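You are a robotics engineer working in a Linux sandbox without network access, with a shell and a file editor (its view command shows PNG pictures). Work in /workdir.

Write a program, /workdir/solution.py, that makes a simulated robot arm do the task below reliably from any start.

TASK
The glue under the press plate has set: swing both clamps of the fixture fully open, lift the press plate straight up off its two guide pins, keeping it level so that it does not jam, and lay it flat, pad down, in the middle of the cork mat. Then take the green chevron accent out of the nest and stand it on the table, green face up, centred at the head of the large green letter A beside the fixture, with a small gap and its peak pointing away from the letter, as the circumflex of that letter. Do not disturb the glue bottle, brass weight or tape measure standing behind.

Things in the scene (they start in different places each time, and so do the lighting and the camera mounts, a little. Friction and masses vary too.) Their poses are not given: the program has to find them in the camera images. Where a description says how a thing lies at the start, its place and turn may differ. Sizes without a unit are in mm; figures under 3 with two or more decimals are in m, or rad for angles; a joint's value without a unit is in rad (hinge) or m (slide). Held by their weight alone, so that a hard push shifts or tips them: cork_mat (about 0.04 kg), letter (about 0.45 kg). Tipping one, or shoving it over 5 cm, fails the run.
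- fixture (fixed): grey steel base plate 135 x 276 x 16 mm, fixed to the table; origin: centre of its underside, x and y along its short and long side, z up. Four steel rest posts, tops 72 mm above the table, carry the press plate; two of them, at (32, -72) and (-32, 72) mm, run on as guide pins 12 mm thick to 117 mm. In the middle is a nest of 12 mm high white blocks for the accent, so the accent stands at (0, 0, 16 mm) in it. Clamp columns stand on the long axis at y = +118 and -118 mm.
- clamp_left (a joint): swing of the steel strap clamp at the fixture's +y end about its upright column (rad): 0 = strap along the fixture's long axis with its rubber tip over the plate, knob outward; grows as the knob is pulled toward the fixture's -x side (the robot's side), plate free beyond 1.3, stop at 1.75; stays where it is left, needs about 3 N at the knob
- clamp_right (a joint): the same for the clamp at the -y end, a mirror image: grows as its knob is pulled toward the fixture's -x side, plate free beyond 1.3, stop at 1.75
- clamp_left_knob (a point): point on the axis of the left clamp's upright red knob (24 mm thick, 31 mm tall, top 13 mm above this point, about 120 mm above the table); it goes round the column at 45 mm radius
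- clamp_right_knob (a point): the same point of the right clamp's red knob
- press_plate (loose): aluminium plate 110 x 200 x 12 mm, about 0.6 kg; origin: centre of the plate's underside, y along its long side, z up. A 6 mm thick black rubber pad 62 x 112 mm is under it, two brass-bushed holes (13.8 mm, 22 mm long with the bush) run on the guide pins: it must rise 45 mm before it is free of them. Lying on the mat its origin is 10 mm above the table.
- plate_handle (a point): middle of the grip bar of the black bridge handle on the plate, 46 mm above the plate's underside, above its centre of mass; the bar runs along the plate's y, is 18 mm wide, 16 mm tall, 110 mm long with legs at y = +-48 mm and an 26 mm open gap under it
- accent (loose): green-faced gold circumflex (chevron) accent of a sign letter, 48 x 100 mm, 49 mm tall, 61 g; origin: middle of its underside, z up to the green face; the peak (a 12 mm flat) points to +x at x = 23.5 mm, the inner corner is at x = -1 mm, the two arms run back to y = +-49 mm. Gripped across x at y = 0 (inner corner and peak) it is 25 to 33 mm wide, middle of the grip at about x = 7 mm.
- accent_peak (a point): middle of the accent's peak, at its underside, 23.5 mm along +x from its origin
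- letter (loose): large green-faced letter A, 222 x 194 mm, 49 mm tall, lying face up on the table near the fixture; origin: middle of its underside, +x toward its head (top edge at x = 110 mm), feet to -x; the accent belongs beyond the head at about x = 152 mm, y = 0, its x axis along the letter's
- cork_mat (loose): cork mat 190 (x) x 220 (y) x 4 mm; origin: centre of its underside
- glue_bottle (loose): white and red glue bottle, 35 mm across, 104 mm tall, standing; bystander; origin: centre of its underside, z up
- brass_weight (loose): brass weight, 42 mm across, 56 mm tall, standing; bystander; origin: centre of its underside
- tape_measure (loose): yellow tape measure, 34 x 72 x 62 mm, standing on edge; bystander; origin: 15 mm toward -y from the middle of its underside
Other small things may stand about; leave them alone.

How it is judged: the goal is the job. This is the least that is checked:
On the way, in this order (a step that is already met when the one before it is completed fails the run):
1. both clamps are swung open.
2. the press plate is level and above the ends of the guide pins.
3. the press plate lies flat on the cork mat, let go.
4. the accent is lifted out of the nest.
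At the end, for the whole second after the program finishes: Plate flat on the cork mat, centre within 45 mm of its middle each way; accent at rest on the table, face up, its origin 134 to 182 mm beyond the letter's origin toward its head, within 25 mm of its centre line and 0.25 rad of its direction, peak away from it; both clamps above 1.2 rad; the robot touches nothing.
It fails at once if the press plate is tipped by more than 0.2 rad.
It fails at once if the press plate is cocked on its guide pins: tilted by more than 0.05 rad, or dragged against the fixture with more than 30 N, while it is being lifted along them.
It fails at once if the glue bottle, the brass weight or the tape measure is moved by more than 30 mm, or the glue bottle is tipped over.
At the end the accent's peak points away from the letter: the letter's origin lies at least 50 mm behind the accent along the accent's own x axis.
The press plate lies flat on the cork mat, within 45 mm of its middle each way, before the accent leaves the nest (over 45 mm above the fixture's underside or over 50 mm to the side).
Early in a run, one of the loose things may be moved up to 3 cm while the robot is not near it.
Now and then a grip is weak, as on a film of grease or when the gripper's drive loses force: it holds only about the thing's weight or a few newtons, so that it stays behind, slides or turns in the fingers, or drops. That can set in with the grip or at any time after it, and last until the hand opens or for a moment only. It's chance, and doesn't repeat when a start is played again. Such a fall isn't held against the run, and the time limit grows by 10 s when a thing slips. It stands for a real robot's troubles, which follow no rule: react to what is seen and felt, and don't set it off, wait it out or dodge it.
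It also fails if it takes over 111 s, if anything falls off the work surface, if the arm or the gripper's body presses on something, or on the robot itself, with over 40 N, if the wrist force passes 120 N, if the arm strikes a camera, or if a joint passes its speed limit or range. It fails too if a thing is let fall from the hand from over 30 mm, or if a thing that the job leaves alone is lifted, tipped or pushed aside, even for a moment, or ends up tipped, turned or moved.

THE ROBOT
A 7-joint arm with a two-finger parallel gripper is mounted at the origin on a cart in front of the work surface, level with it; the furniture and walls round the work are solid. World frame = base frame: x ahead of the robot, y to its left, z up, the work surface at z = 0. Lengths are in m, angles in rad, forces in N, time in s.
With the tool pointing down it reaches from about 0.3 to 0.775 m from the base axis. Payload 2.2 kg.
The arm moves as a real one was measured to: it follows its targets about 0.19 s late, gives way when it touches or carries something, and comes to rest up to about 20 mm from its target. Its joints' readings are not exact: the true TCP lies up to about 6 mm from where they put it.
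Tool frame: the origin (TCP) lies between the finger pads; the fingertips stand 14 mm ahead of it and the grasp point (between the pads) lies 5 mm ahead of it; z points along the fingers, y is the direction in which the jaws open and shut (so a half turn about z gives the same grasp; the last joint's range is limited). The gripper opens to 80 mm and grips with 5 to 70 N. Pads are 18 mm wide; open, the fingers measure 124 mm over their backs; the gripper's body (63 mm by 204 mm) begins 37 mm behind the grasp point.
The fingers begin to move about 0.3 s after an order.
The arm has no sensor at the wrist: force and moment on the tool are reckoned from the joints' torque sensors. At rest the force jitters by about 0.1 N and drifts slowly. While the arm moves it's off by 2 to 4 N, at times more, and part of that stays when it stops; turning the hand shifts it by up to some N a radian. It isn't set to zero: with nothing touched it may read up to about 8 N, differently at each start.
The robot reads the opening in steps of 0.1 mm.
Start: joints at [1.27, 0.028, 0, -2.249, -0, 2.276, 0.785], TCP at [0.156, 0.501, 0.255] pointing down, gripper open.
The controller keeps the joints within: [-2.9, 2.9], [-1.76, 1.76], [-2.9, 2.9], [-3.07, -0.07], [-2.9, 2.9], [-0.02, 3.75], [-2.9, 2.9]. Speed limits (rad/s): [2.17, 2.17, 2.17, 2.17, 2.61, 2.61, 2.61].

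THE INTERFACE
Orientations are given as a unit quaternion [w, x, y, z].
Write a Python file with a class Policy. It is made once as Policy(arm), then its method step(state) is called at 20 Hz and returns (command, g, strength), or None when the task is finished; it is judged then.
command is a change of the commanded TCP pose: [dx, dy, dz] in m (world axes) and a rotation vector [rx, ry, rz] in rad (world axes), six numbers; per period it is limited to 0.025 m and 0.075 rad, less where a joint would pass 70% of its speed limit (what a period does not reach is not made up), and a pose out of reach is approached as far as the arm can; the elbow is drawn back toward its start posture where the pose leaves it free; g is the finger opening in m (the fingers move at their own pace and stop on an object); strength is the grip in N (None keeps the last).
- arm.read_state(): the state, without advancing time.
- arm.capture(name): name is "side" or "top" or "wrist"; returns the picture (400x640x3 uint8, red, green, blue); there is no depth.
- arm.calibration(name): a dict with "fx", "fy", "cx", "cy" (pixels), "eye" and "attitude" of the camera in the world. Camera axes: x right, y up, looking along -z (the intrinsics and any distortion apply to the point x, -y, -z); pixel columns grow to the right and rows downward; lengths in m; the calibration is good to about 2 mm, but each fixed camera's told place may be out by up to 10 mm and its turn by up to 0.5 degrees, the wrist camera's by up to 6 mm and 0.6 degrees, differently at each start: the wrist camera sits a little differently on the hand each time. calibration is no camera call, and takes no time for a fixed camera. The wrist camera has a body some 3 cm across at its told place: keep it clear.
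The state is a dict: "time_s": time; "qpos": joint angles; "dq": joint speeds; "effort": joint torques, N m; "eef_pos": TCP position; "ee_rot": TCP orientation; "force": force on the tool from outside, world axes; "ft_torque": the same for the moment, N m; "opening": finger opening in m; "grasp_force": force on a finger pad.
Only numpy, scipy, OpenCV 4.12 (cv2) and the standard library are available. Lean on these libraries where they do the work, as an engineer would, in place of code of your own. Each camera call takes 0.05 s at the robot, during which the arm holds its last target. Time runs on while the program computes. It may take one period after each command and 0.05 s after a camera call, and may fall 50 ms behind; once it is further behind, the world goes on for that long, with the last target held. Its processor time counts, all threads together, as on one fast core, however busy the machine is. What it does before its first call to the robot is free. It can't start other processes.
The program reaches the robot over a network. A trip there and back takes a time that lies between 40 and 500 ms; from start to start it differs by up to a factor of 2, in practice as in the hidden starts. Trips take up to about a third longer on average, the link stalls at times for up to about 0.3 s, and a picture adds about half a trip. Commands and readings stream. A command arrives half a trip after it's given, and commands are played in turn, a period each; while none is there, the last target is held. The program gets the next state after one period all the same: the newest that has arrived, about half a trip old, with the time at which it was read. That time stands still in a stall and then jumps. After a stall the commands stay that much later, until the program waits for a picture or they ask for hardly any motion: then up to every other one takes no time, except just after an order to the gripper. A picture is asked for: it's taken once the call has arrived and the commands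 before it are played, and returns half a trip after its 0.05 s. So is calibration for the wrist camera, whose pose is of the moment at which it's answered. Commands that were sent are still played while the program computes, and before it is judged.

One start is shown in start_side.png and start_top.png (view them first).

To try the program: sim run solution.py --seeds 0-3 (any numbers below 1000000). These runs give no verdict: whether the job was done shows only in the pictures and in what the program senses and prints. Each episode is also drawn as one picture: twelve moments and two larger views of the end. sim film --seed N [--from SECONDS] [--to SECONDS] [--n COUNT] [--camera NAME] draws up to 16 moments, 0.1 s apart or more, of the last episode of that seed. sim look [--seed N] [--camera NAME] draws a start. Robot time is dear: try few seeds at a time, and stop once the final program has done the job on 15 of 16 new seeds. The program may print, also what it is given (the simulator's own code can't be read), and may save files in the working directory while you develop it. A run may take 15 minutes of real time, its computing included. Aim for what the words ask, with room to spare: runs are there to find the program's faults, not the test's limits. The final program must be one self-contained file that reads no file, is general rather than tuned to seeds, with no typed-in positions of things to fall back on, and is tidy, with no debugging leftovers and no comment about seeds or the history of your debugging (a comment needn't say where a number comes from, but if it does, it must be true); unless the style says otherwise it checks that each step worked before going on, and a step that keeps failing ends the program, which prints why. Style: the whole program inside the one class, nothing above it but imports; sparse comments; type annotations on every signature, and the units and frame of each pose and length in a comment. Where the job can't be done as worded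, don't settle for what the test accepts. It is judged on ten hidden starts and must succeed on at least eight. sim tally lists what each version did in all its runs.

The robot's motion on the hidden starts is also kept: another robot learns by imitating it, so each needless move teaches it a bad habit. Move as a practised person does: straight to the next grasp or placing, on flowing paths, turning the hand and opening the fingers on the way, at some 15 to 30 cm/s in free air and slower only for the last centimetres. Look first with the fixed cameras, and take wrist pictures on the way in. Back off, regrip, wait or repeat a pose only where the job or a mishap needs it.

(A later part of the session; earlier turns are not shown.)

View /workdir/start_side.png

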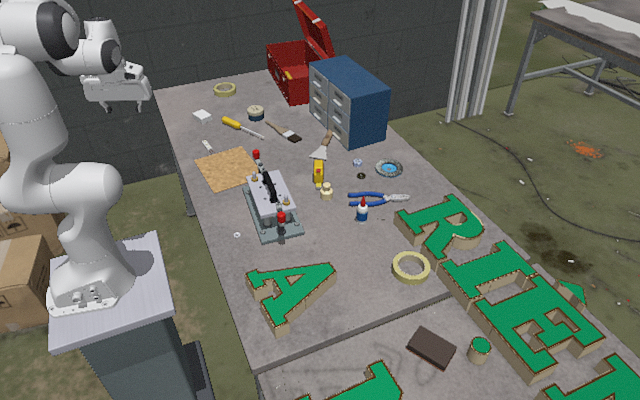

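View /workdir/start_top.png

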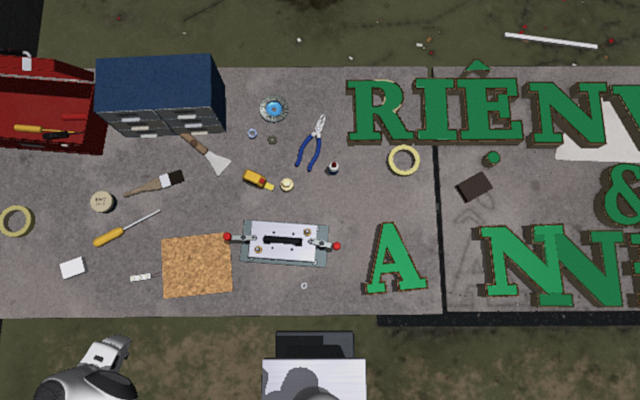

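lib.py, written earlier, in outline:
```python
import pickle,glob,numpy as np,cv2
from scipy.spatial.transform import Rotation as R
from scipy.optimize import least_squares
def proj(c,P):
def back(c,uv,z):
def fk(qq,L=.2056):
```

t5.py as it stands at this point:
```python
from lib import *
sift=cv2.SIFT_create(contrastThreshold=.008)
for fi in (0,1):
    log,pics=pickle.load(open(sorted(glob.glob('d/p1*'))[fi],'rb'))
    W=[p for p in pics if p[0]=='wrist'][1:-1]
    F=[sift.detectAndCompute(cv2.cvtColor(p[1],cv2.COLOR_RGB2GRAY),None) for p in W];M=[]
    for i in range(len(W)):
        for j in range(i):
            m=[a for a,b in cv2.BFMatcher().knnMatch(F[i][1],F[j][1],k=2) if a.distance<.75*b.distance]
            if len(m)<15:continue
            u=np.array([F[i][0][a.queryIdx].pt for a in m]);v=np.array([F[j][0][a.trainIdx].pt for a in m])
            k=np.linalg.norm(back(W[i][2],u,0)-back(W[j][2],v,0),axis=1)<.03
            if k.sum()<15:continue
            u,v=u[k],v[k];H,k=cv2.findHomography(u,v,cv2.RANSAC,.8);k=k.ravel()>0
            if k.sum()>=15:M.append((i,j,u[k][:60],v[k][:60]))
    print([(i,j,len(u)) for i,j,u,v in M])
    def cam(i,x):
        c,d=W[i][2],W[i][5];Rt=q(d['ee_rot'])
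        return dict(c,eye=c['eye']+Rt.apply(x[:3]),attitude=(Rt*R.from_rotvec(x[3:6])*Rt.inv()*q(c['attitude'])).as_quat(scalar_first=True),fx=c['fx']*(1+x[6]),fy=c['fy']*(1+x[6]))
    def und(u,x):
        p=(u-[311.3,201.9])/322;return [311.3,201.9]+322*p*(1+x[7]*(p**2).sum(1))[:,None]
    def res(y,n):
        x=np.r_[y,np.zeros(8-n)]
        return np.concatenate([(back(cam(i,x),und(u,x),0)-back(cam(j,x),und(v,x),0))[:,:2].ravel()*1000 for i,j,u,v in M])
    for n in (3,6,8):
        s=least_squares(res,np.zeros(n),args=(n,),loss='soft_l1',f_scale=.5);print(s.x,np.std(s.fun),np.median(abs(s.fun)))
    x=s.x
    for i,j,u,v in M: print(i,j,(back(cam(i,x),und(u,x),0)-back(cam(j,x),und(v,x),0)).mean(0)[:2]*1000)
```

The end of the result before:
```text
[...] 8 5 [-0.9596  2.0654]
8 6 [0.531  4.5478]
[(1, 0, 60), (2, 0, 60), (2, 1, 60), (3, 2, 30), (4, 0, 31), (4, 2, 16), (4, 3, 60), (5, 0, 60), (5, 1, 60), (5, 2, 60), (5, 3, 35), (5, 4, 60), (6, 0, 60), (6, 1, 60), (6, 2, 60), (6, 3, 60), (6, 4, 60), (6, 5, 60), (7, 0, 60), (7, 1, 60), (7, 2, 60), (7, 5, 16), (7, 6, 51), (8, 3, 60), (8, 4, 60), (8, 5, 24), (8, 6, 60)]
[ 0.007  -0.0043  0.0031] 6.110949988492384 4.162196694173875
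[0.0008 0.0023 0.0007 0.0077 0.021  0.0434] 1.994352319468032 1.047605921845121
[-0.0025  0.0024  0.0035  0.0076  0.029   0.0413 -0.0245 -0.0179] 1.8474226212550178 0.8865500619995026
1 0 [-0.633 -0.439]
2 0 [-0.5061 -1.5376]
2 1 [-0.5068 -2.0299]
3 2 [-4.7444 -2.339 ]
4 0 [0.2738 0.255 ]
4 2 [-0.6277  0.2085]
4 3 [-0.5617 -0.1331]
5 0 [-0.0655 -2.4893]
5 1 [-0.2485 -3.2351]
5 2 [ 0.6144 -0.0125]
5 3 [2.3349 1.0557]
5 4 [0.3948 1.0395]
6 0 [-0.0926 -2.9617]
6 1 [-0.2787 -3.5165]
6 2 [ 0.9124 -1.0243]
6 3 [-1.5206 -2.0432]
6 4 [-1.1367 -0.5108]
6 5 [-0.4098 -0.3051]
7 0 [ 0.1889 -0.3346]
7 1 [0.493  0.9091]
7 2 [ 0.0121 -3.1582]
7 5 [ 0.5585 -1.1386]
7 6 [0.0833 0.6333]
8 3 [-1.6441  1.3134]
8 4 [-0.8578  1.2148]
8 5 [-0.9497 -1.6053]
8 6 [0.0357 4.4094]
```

```bash
cd /workdir; python3 - <<'E'
s=open('t5.py').read().split("    def cam(")[0]
s+='''
    def cam(i,x):
        c,d=W[i][2],W[i][5];Rt=q(d['ee_rot']);e=x[6+6*i:12+6*i];Rn=R.from_rotvec(e[3:])*Rt
        return dict(c,eye=d['eef_pos']+e[:3]+Rn.apply(Rt.inv().apply(c['eye']-d['eef_pos'])+x[:3]),attitude=(Rn*R.from_rotvec(x[3:6])*Rt.inv()*q(c['attitude'])).as_quat(scalar_first=True))
    def res(x):
        C=[cam(i,x) for i in range(len(W))];e=x[6:].reshape(-1,6)
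        return np.concatenate([(back(C[i],u,0)-back(C[j],v,0))[:,:2].ravel()*2000 for i,j,u,v in M]+[e[:,:3].ravel()/.002,e[:,3:].ravel()/.05,x[:3]/.004,x[3:6]/.002])
    s=least_squares(res,np.zeros(6+6*len(W)),loss='soft_l1',f_scale=2,x_scale=.01);print(s.x[:6],np.median(abs(s.fun)))
    for i in range(len(W)): print(s.x[6+6*i:12+6*i],W[i][5]['qpos'].round(2))
'''
open('t6.py','w').write(s)
E
python3 t6.py
```

```text
[(1, 0, 60), (2, 0, 60), (2, 1, 60), (4, 3, 60), (5, 0, 60), (5, 1, 60), (5, 2, 41), (5, 4, 60), (6, 0, 60), (6, 1, 60), (6, 2, 60), (6, 3, 60), (6, 4, 60), (6, 5, 60), (7, 0, 60), (7, 1, 60), (7, 2, 60), (7, 5, 60), (7, 6, 60), (8, 3, 60), (8, 4, 60), (8, 5, 24), (8, 6, 60)]
[ 0.0033  0.0031  0.0079 -0.0001  0.0005  0.0004] 0.2810776712758867
[-0.0005 -0.0011  0.0008  0.0206  0.0092 -0.033 ] [ 0.56  0.25 -0.2  -1.97  0.08  2.23 -0.58]
[ 0.0001 -0.0017  0.0011  0.0208  0.0111 -0.0381] [ 0.46  0.35 -0.1  -1.98  0.07  2.32 -0.58]
[ 0.     -0.0012  0.0007  0.0211  0.017  -0.0369] [ 0.29  0.35  0.08 -1.98 -0.02  2.32 -1.91]
[-0.0009  0.0014 -0.0009  0.0285 -0.0007 -0.04  ] [-0.09  0.36 -0.09 -1.97  0.03  2.32 -2.38]
[ 0.0009  0.0015 -0.0024  0.0245  0.0094 -0.0361] [-0.06  0.36 -0.13 -1.97  0.08  2.32 -1.15]
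[-0.0003 -0.0004  0.0006  0.0258  0.007  -0.0378] [ 0.09  0.31 -0.   -2.03  0.03  2.32 -0.86]
[ 0.0001  0.     -0.0005  0.0326  0.0081 -0.0326] [ 0.09  0.16 -0.   -1.97  0.03  2.13 -0.85]
[-0.0002 -0.0013  0.0003  0.0239  0.0177 -0.0314] [ 0.41  0.4   0.07 -1.74 -0.01  2.14 -0.44]
[ 0.0007  0.0037 -0.0016  0.0303 -0.0053 -0.0342] [-0.35  0.4  -0.13 -1.75  0.08  2.15 -1.41]
[(1, 0, 60), (2, 0, 60), (2, 1, 60), (3, 2, 30), (4, 0, 31), (4, 2, 16), (4, 3, 60), (5, 0, 60), (5, 1, 60), (5, 2, 60), (5, 3, 35), (5, 4, 60), (6, 0, 60), (6, 1, 60), (6, 2, 60), (6, 3, 60), (6, 4, 60), (6, 5, 60), (7, 0, 60), (7, 1, 60), (7, 2, 60), (7, 5, 16), (7, 6, 51), (8, 3, 60), (8, 4, 60), (8, 5, 24), (8, 6, 60)]
[ 0.0052 -0.0013  0.0069  0.0002  0.0004  0.0004] 0.32661374414322264
[-0.0008 -0.0014 -0.0009  0.0165  0.018  -0.0284] [ 0.56  0.08 -0.26 -2.21  0.03  2.3  -0.36]
[-0.0001 -0.0024  0.0001  0.0135  0.0185 -0.0321] [ 0.43  0.19 -0.13 -2.22  0.03  2.4  -0.36]
[-0.001  -0.0029 -0.0014  0.0072  0.0127 -0.0311] [ 0.29  0.19  0.01 -2.22  0.02  2.4  -1.74]
[ 0.0004  0.0019  0.0008  0.0145  0.0036 -0.0321] [-0.17  0.1  -0.16 -2.37  0.02  2.43 -2.28]
[ 0.0001  0.002   0.0007  0.0206  0.006  -0.0336] [-0.24  0.1  -0.1  -2.37  0.02  2.44 -1.02]
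[-0.0003 -0.0001  0.0006  0.0194  0.0129 -0.0326] [-0.08  0.08  0.06 -2.37  0.02  2.44 -0.69]
[ 0.0002  0.0013 -0.0005  0.0265  0.0117 -0.0264] [-0.05 -0.1   0.03 -2.29  0.02  2.2  -0.69]
[ 0.0003 -0.0022 -0.0007  0.0143  0.0269 -0.0275] [ 0.4   0.18  0.15 -2.07 -0.02  2.24 -0.11]
[ 0.0011  0.0044  0.      0.0219  0.0008 -0.0282] [-0.34  0.18 -0.2  -2.07  0.06  2.26 -1.22]
```

```bash
cd /workdir; cat > t7.py <<'E'
from lib import *
log,pics=pickle.load(open(sorted(glob.glob('d/p1*'))[1],'rb'))
W=[p for p in pics if p[0]=='wrist']
a=cv2.resize(W[4][1][140:320,280:620,::-1],None,fx=5,fy=5,interpolation=cv2.INTER_CUBIC)
T=[]
for fi in (0,1):
    log,pics=pickle.load(open(sorted(glob.glob('d/p1*'))[fi],'rb'));T.append([p for p in pics if p[0]=='top'][1][1][:,:,::-1])
b=cv2.resize(np.hstack(T),(1700,531))
cv2.imwrite('m.png',np.vstack([a,b]))
cv2.imwrite('m0.png',cv2.resize(W[6][1][:,200:500,::-1],None,fx=4,fy=4,interpolation=cv2.INTER_CUBIC))
E
python3 t7.py; for s in $(seq 6 29); do sim look --seed $s --camera top >/dev/null; done; python3 -c "
import cv2,numpy as np
im=[cv2.imread(f'pics/look_{i}.png')[110:330,150:490] for i in range(9,33)]
cv2.imwrite('m1.png',cv2.resize(np.vstack([np.hstack(im[i:i+4]) for i in range(0,24,4)]),None,fx=1.4,fy=1.4))"
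```

View /workdir/m.png

View /workdir/m0.png

View /workdir/m1.png

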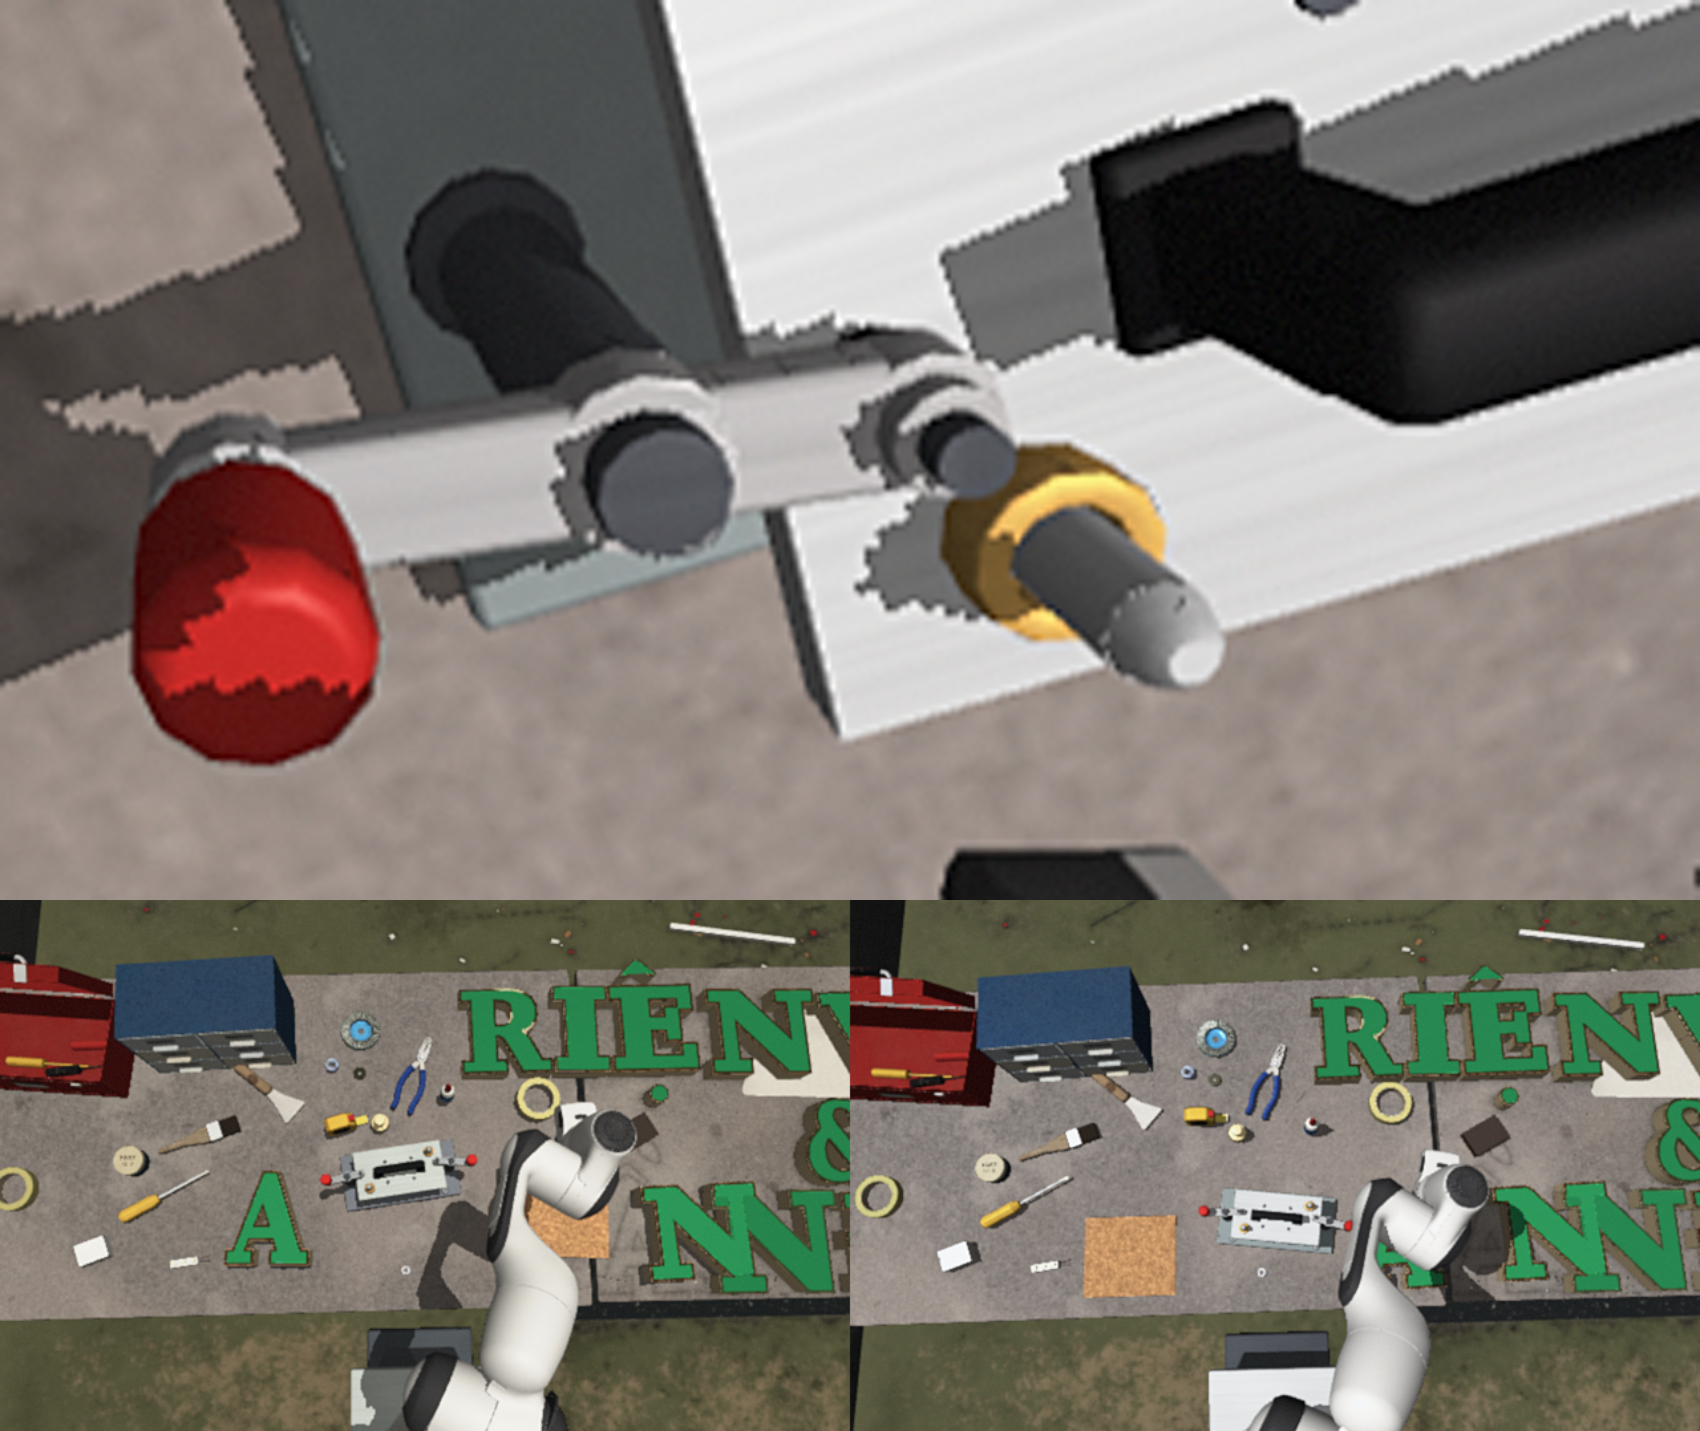

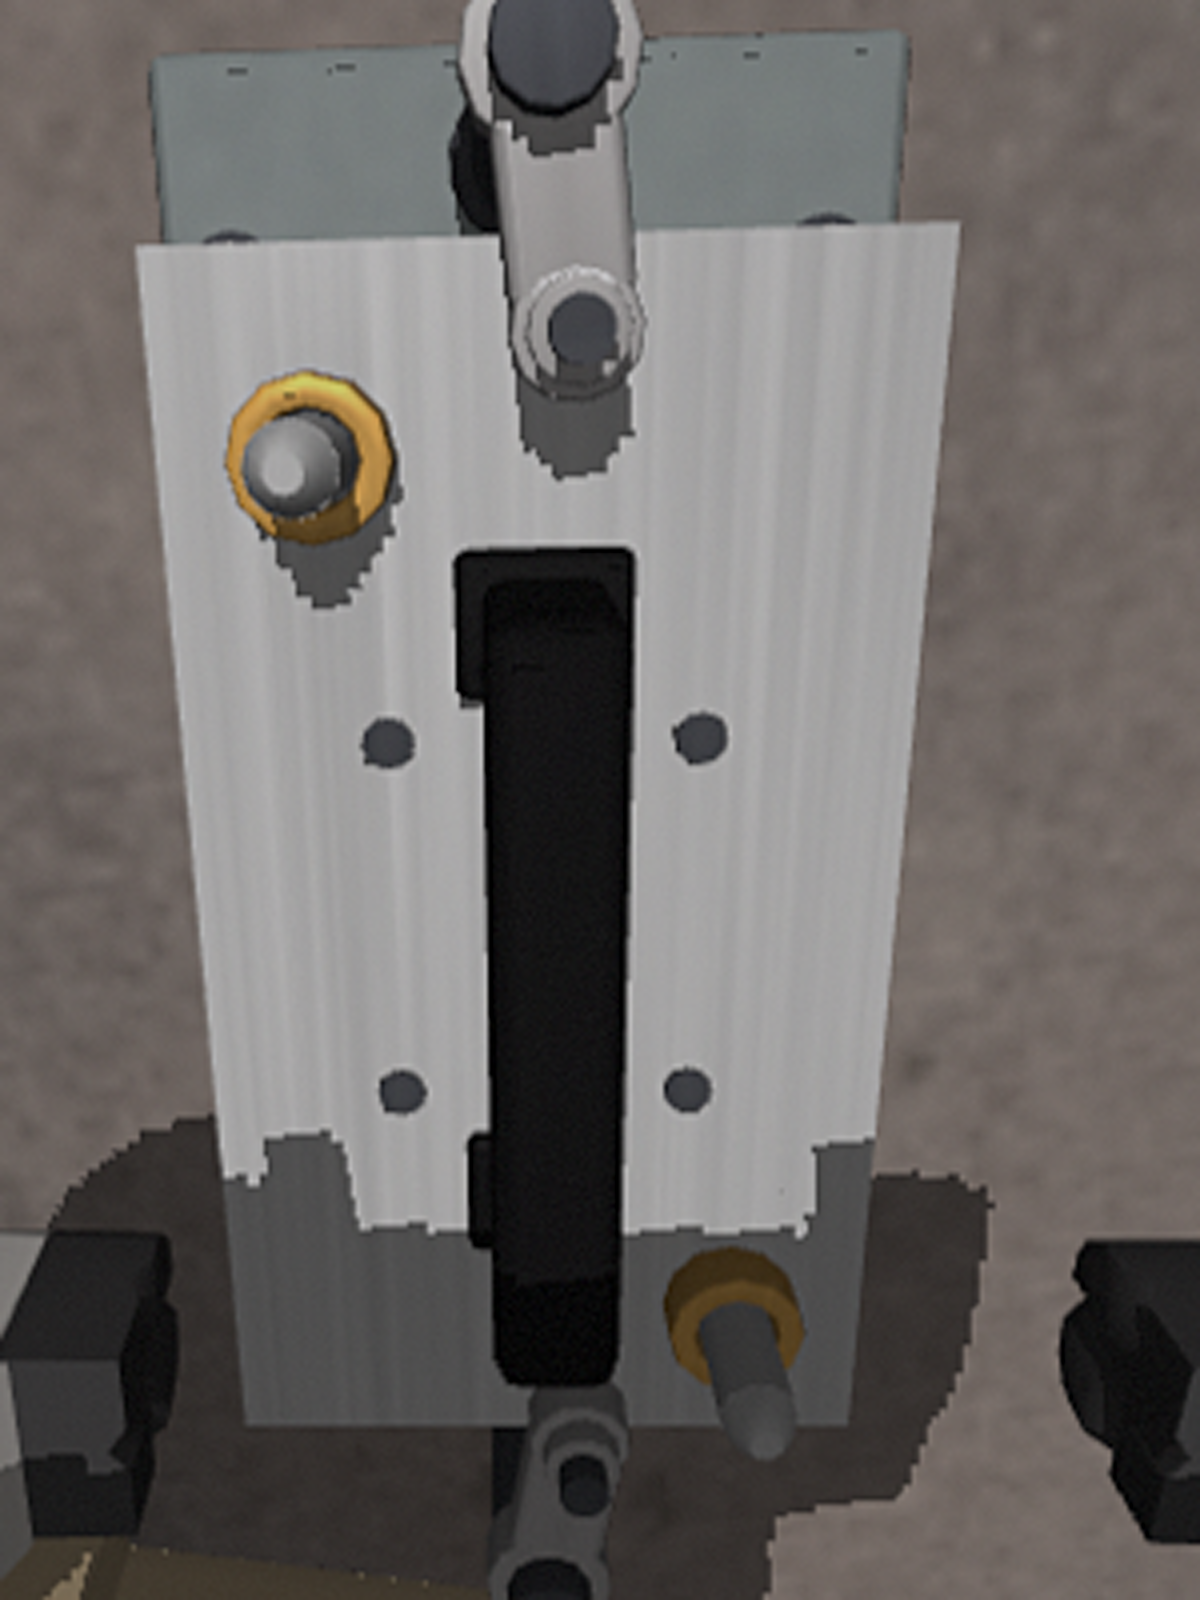

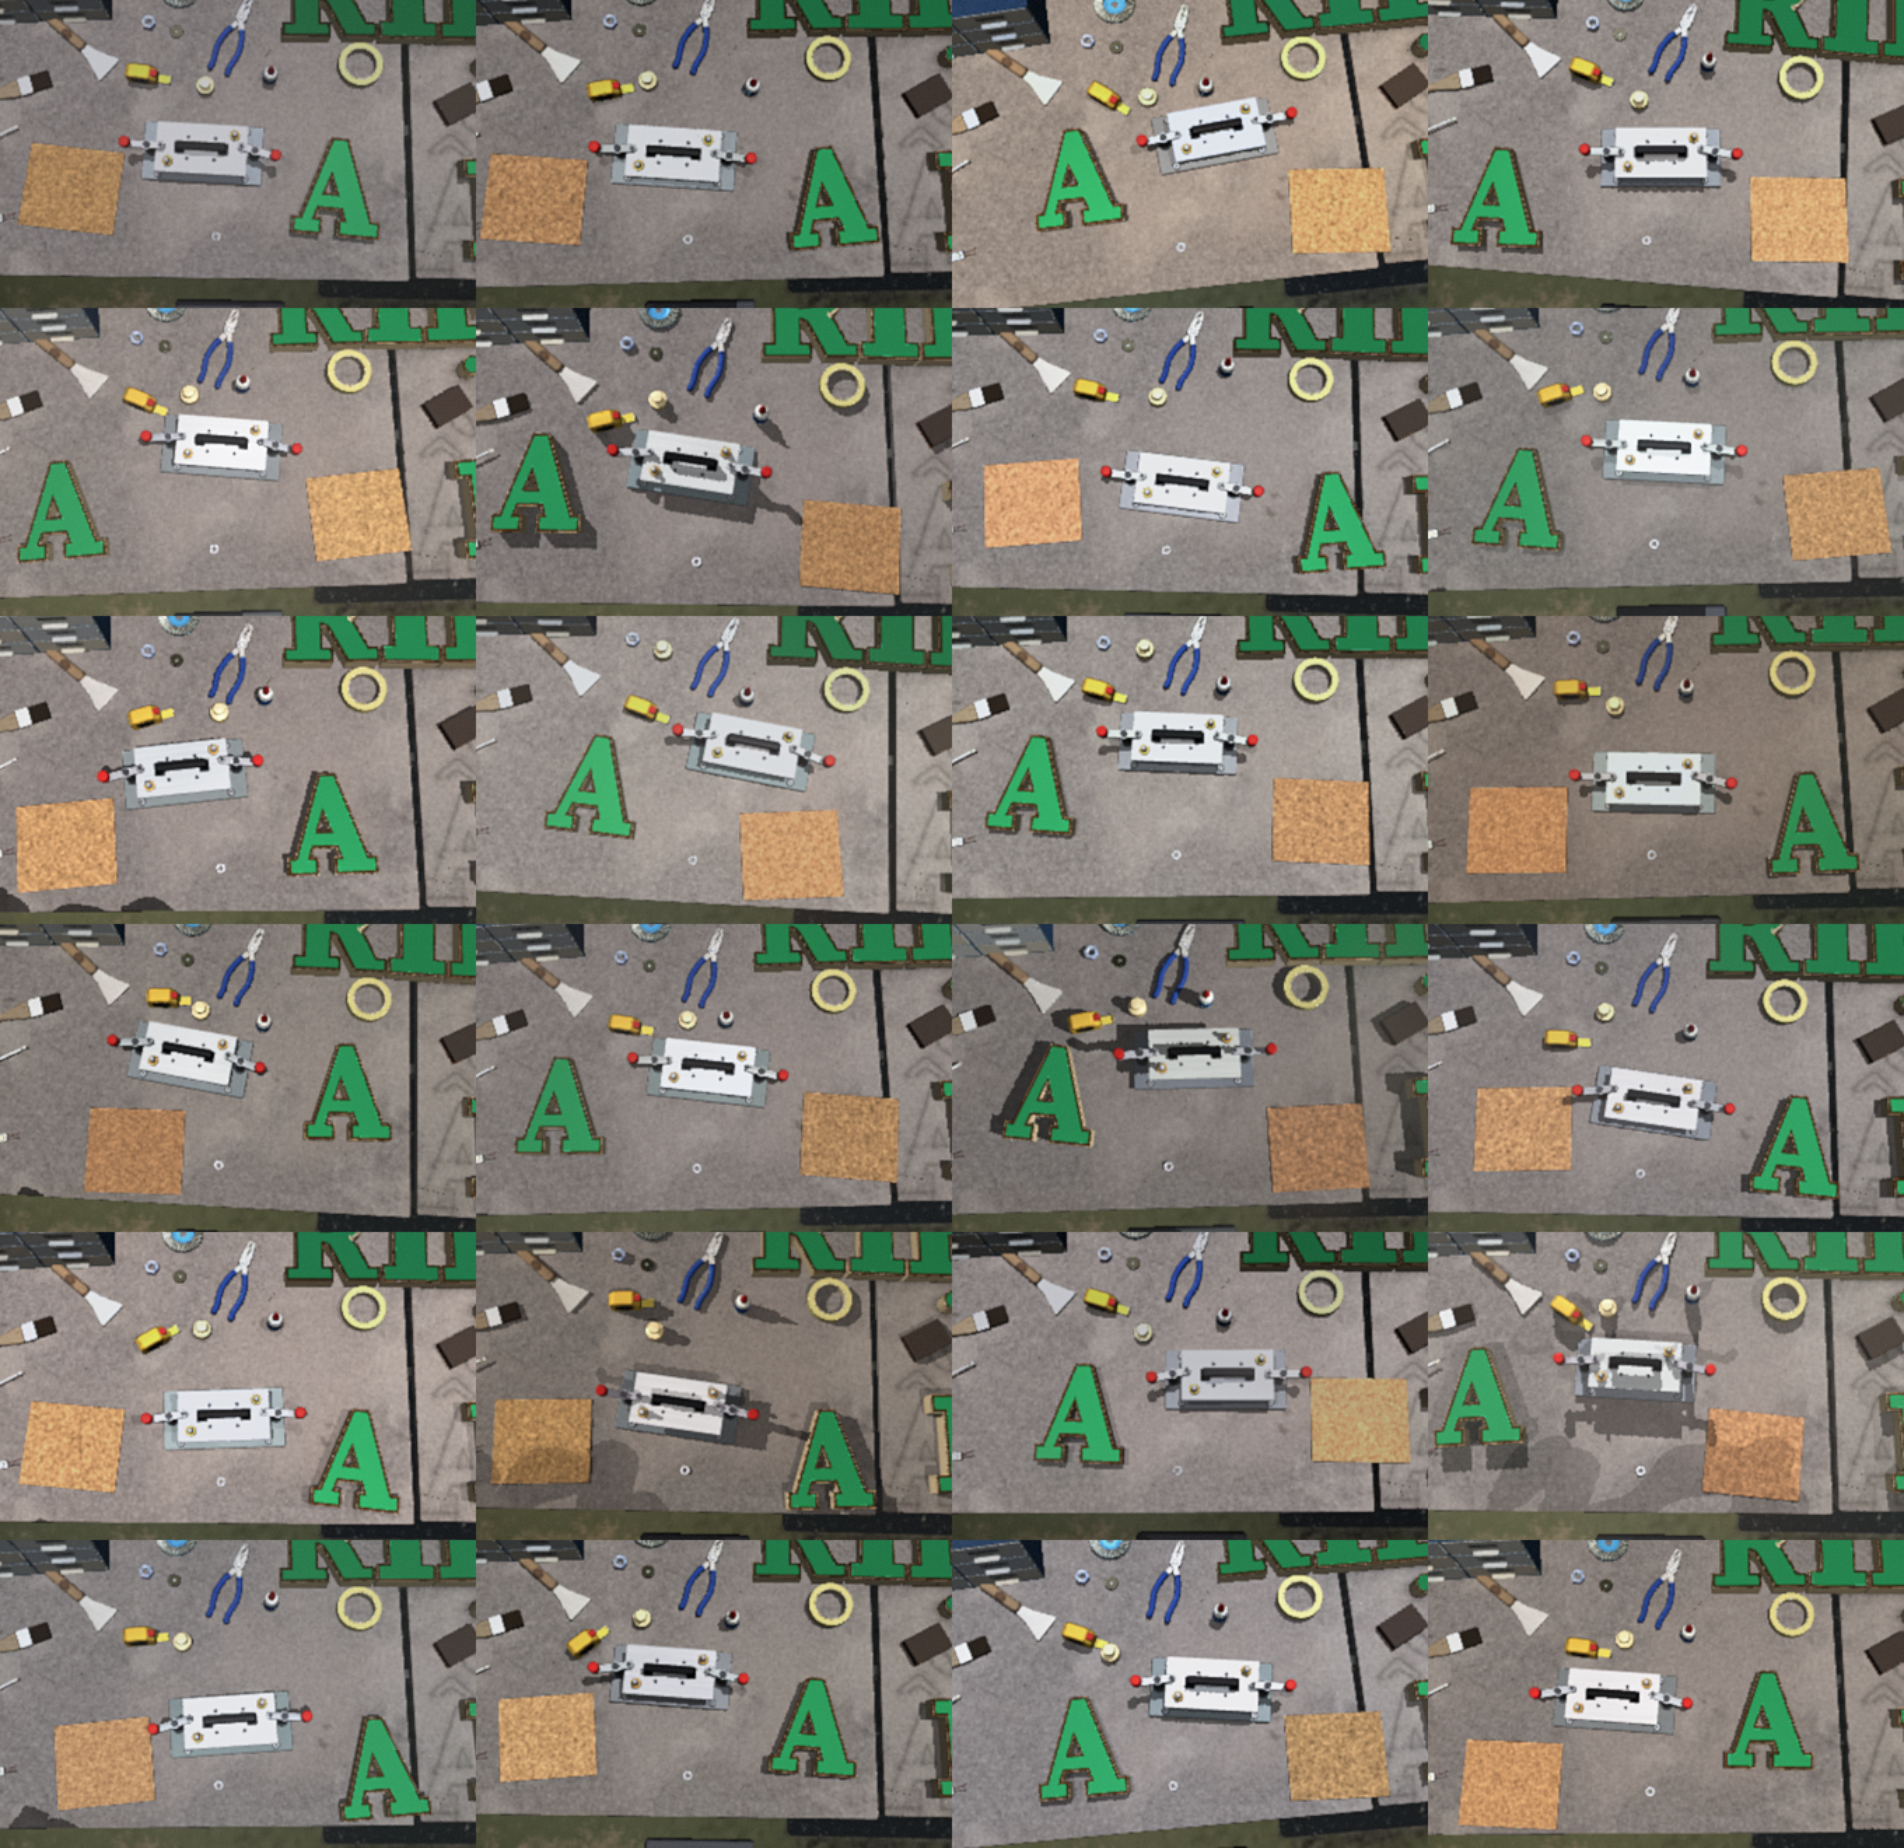

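```bash
cd /workdir; cat >> t6.py <<'E'
    pickle.dump([(W[i][1],cam(i,s.x)) for i in range(len(W))],open(f'd/cal{fi}.pkl','wb'))
E
python3 t6.py >/dev/null; cat > t8.py <<'E'
from lib import *
ang=np.linspace(0,2*np.pi,32,endpoint=False)
def cyl(x,y,z0,z1,r,b=0): 
    return np.vstack([np.c_[x+rr*np.cos(ang),y+rr*np.sin(ang),0*ang+z] for z,rr in ((z0,r),(z1-b,r),(z1-.3*b,r-.3*b),(z1,r-b))])
for fi,P in enumerate([[[0.577,0.2003],[0.6141,-0.1235],[0.5608,0.1057],[0.6441,-0.0311]],[[0.5147,0.1536],[0.4712,-0.1706],[0.4764,0.0645],[0.5222,-0.0867]]]):
    V=pickle.load(open(f'd/cal{fi}.pkl','rb'))
    for j in range(4):
        obs=[]
        for im,c in V:
            h=cv2.cvtColor(im,cv2.COLOR_RGB2HSV)
            m=((h[...,0]<6)|(h[...,0]>172))&(h[...,1]>140)&(h[...,2]>40) if j<2 else (h[...,0]>=10)&(h[...,0]<28)&(h[...,1]>120)&(h[...,2]>40)
            u=proj(c,[*P[j],.12 if j<2 else .089])[0]
            for k in cv2.findContours(m.astype(np.uint8),cv2.RETR_EXTERNAL,cv2.CHAIN_APPROX_NONE)[0]:
                x,y,w,hh=cv2.boundingRect(k)
                if 150<cv2.contourArea(cv2.convexHull(k))<4000 and x>0 and y>0 and x+w<640 and y+hh<400 and np.linalg.norm(k[:,0].mean(0)-u)<30: obs.append((c,(k if j<2 else cv2.convexHull(k))[:,0].astype(float)))
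        def res(x):
            r=[]
            for n,(c,k) in enumerate(obs):
                H=cv2.convexHull(proj(c,cyl(*x[:5],.003 if j<2 else 0)).astype(np.float32))
                r+=[cv2.pointPolygonTest(H,tuple(p+x[5+2*n:7+2*n]),True)-.5 for p in k]
            return np.r_[r,x[5:]*.5]
        x0=np.r_[P[j],[.105,.135,.012] if j<2 else [.084,.094,.011],np.zeros(2*len(obs))]
        s=least_squares(lambda y:res(x0+(y-10)*np.r_[[.001]*5,[1]*(2*len(obs))]),np.full(len(x0),10.),diff_step=1e-2,loss='soft_l1')
        print(fi,j,len(obs),x0[:5]+(s.x[:5]-10)*.001,np.std(s.fun))
im,c=V[8]
h=cv2.cvtColor(im,cv2.COLOR_RGB2HSV);m=((h[...,0]>55)&(h[...,0]<90)&(h[...,1]>100)).astype(np.uint8)
cs,hi=cv2.findContours(m,cv2.RETR_CCOMP,cv2.CHAIN_APPROX_NONE)
cs=sorted(cs,key=cv2.contourArea)[::-1][:2]
P=[back(c,cv2.approxPolyDP(k,2,True)[:,0],.049)[:,:2] for k in cs];print(P)
pickle.dump(P,open('d/A.pkl','wb'))
v=im[:,:,::-1].copy()
for k in cs: cv2.polylines(v,[cv2.approxPolyDP(k,2,True)],True,(255,0,255))
cv2.imwrite('m.png',cv2.resize(v[80:330,80:420],None,fx=4,fy=4))
E
python3 t8.py
```

View /workdir/m.png

```text
0 0 4 [0.5762 0.2001 0.1069 0.1299 0.0117] 0.46466681592794606
0 1 3 [ 0.6149 -0.1215  0.1024  0.1259  0.0117] 0.5044824226685274
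0 2 6 [0.5597 0.107  0.084  0.0923 0.0111] 0.1846944370531252
0 3 4 [ 0.6422 -0.0258  0.0849  0.0925  0.0109] 1.5801598657837488
1 0 4 [0.5124 0.1517 0.1035 0.1266 0.0116] 0.5676806024192376
1 1 3 [ 0.4708 -0.1668  0.1073  0.1294  0.0116] 0.47964292113344825
1 2 5 [0.4746 0.0662 0.0833 0.091  0.0112] 0.23141996042981325
1 3 4 [ 0.5204 -0.0833  0.084   0.0917  0.0112] 0.24297184523608847
[array([[ 0.3311, -0.2056],
       [ 0.333 , -0.2584],
       [ 0.3581, -0.2565],
       [ 0.3582, -0.2406],
       [ 0.3875, -0.2485],
       [ 0.389 , -0.2523],
       [ 0.3906, -0.306 ],
       [ 0.3627, -0.3171],
       [ 0.3602, -0.3156],
       [ 0.3594, -0.3033],
       [ 0.3351, -0.3049],
       [ 0.3389, -0.3837],
       [ 0.3627, -0.3833],
       [ 0.3623, -0.3704],
       [ 0.3658, -0.3653],
       [ 0.5385, -0.2991],
       [ 0.5366, -0.2701],
       [ 0.357 , -0.2192],
       [ 0.3552, -0.2051]]), array([[ 0.4131, -0.2575],
       [ 0.4691, -0.2747],
       [ 0.4157, -0.2958]])]
```

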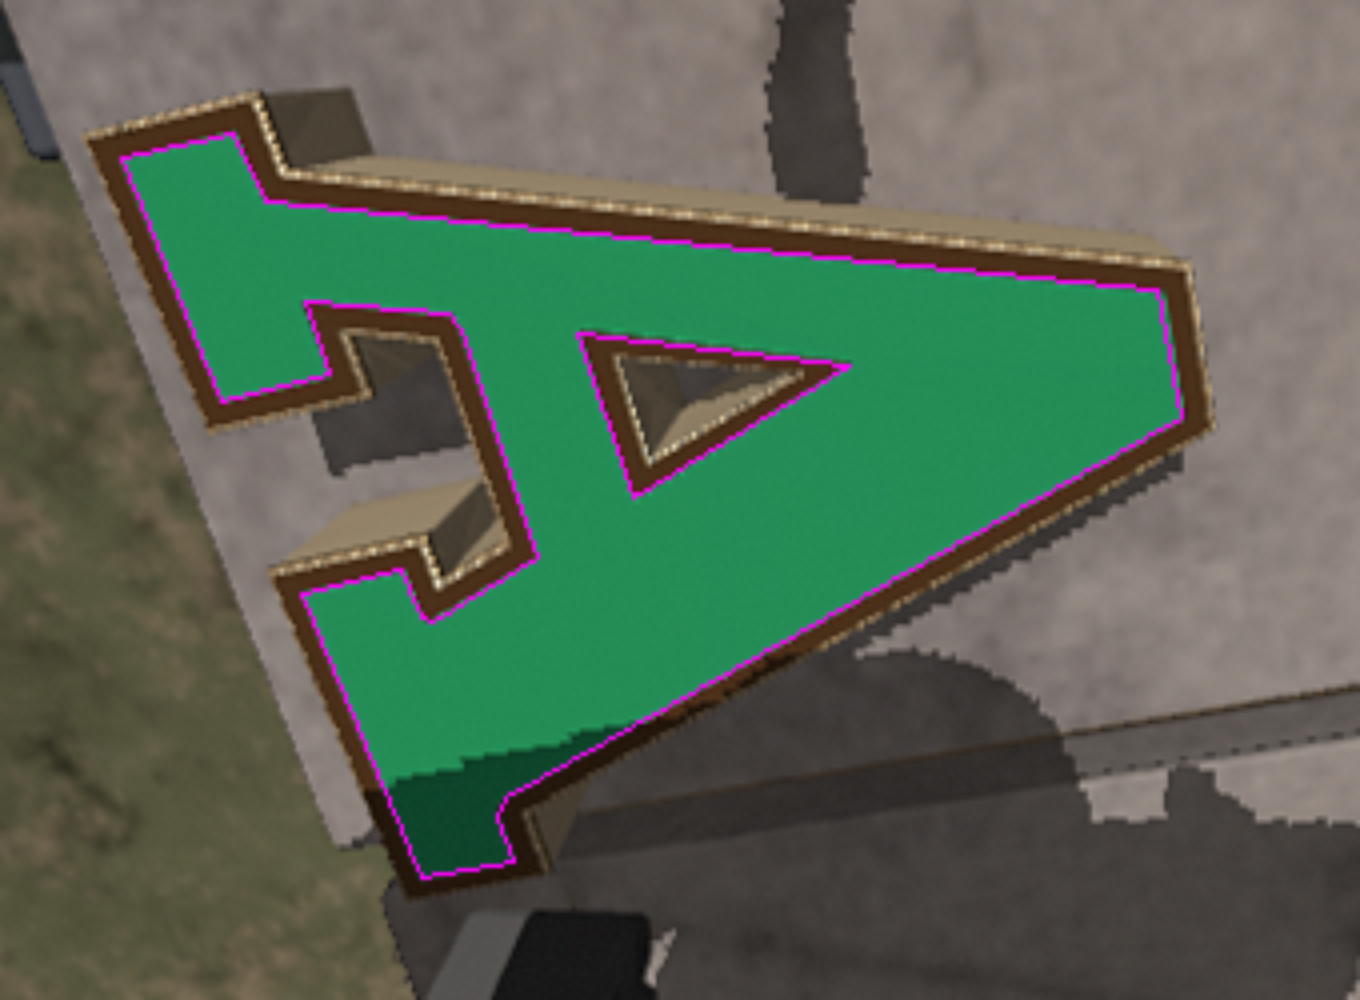

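```bash
cd /workdir; cat > arm_model.py <<'E'
from lib import *
Q0=np.array([1.27, 0.028, 0, -2.249, -0, 2.276, 0.785])
def frames(qq):
    T=np.eye(4);o=[];z=[]
    for (a,d,al),t in zip(DH,qq):
        ca,sa,ct,st=np.cos(al),np.sin(al),np.cos(t),np.sin(t)
        T=T@np.array([[ct,-st,0,a],[st*ca,ct*ca,-sa,-d*sa],[st*sa,ct*sa,ca,d*ca],[0,0,0,1]]);o.append(T[:3,3]);z.append(T[:3,2])
    return np.array(o),np.array(z)
class Arm:
    def __init__(s,f=(1.4,1.25,1.15,1.,.9,.65,.5),b=(0,-2.3,0,.8,0,.07,0),kx=400,lag=1):
        s.q=Q0.copy();s.v=np.zeros(7);s.qc=Q0.copy();s.f=np.array(f);s.b=np.array(b);s.kx=kx;s.F=np.zeros(3)
        p,Rm,_=fk(Q0);s.p=p;s.R=R.from_matrix(Rm);s.hist=[Q0.copy()]*lag
        for _ in range(20):s.step(np.zeros(6))
    def step(s,c):
        s.p=s.p+c[:3];s.R=R.from_rotvec(c[3:])*s.R;x=s.qc
        pp,Rm,J=fk(x); x=x+(np.eye(7)-np.linalg.pinv(J)@J)[:,2]*-x[2]*.05
        for _ in range(2):
            pp,Rm,J=fk(x); x=x+np.linalg.pinv(J)@np.r_[s.p-pp,(s.R*R.from_matrix(Rm).inv()).as_rotvec()]
        s.qc=x;s.hist.append(x);a=s.hist.pop(0);b=s.hist[0]
        o,z=frames(s.q);M=np.eye(7)*.12
        for m,p,n in ((3.2,o[2],3),(3.6,o[3]*.7+o[4]*.3,4),(1.2,o[4]*.7+o[3]*.3,5),(1.7,o[5],6),(1.5,o[6]+.1*z[6],7)):
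            Jv=np.cross(z,p-o).T;Jv[:,n:]=0;M+=m*Jv.T@Jv
        J=fk(s.q,.107)[2];Jt=fk(s.q)[2]
        K=np.diag([40,30,50,25,35,25,10.])+J.T@np.diag([s.kx]*3+[15]*3)@J;D=np.diag([4,6,5,5,3,2,1.])+J.T@np.diag([37]*3+[2]*3)@J
        h=.01;A=M/h+D
        for i in range(5):
            r=M@s.v/h+K@(a+(b-a)*(i+1)/5-s.q)-s.b+Jt[:3].T@s.F;v=s.v.copy()
            for _ in range(15):
                for j in range(7):
                    g=r[j]-A[j]@v+A[j,j]*v[j];v[j]=np.sign(g)*max(abs(g)-s.f[j],0)/A[j,j]
            s.v=v;s.q=s.q+h*v
        p,Rm,_=fk(s.q);return dict(qpos=s.q.copy(),dq=s.v.copy(),eef_pos=p,ee_rot=R.from_matrix(Rm).as_quat(scalar_first=True))
if __name__=='__main__':
  for fi in (0,1):
    log,pics=pickle.load(open(sorted(glob.glob('d/p1*'))[fi],'rb'))
    A=Arm();out=[];pp=log[0][0]['eef_pos'];rr=q(log[0][0]['ee_rot'])
    for st,p,r,g in log:
        r=R.from_quat(r);out.append(A.step(np.r_[p-pp,(r*rr.inv()).as_rotvec()]));pp,rr=p,r
    P=np.array([o['eef_pos'] for o in out]);Pm=np.array([l[0]['eef_pos'] for l in log])
    for d in (4,5,6):
        e=np.array([(q(a['ee_rot'])*q(l[0]['ee_rot']).inv()).as_rotvec() for a,l in zip(out[:-d],log[d:])])
        print(d,(P[:-d]-Pm[d:]).std(0),(P[:-d]-Pm[d:]).mean(0),e.std(0),e.mean(0))
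E
python3 arm_model.py
```

```text
4 [0.0048 0.0092 0.0026] [ 0.0016 -0.0032 -0.0001] [0.0024 0.0032 0.0272] [-0.0027 -0.0011  0.0014]
5 [0.0022 0.004  0.0013] [ 0.0009 -0.0019 -0.0001] [0.0023 0.0028 0.0131] [-0.0028 -0.0011  0.0007]
6 [0.0008 0.0016 0.0005] [ 0.0002 -0.0006 -0.0001] [0.0025 0.0027 0.0042] [-0.0029 -0.0011  0.    ]
4 [0.005  0.0133 0.003 ] [ 0.0016 -0.0035 -0.0008] [0.0024 0.0031 0.0313] [-0.0032 -0.0002  0.0013]
5 [0.0027 0.0079 0.0017] [ 0.001  -0.0022 -0.0008] [0.0019 0.0028 0.0174] [-0.0032 -0.0002  0.001 ]
6 [0.0007 0.0032 0.0006] [ 0.0004 -0.001  -0.0008] [0.0017 0.0026 0.0047] [-0.0032 -0.0002  0.0007]
```

```bash
cd /workdir; cat > t9.py <<'E'
from lib import *
ims=[]
for fi in (0,1):
  log,pics=pickle.load(open(sorted(glob.glob('d/p1*'))[fi],'rb'))
  W=[p for p in pics if p[0]=='wrist']
  for k in (-2,-1):
    im=W[k][1][:,:,::-1]; print(W[k][5]['opening'])
    x0,x1=((170,440) if k==-2 else (245,370))
    row=[]
    for x in (x0,x1):
        c=cv2.resize((255*(im[298:392,x:x+96]/255.)**.6).astype(np.uint8),None,fx=9,fy=9,interpolation=cv2.INTER_NEAREST)
        for u in range(x,x+96):
            if u%10==0: cv2.line(c,((u-x)*9+4,0),((u-x)*9+4,846),(0,255,255),1);cv2.putText(c,str(u),((u-x)*9+6,12),0,.5,(0,0,255))
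        for v in range(300,392,10): cv2.line(c,(0,(v-298)*9+4),(864,(v-298)*9+4),(0,255,255),1);cv2.putText(c,str(v),(0,(v-298)*9+18),0,.5,(0,0,255))
        row.append(c)
    ims.append(np.hstack(row))
cv2.imwrite('m0.png',np.vstack(ims[:2]))
E
python3 t9.py
```

View /workdir/m0.png

```text
0.08004
0.029945999999999997
0.08004
0.029945999999999997
```

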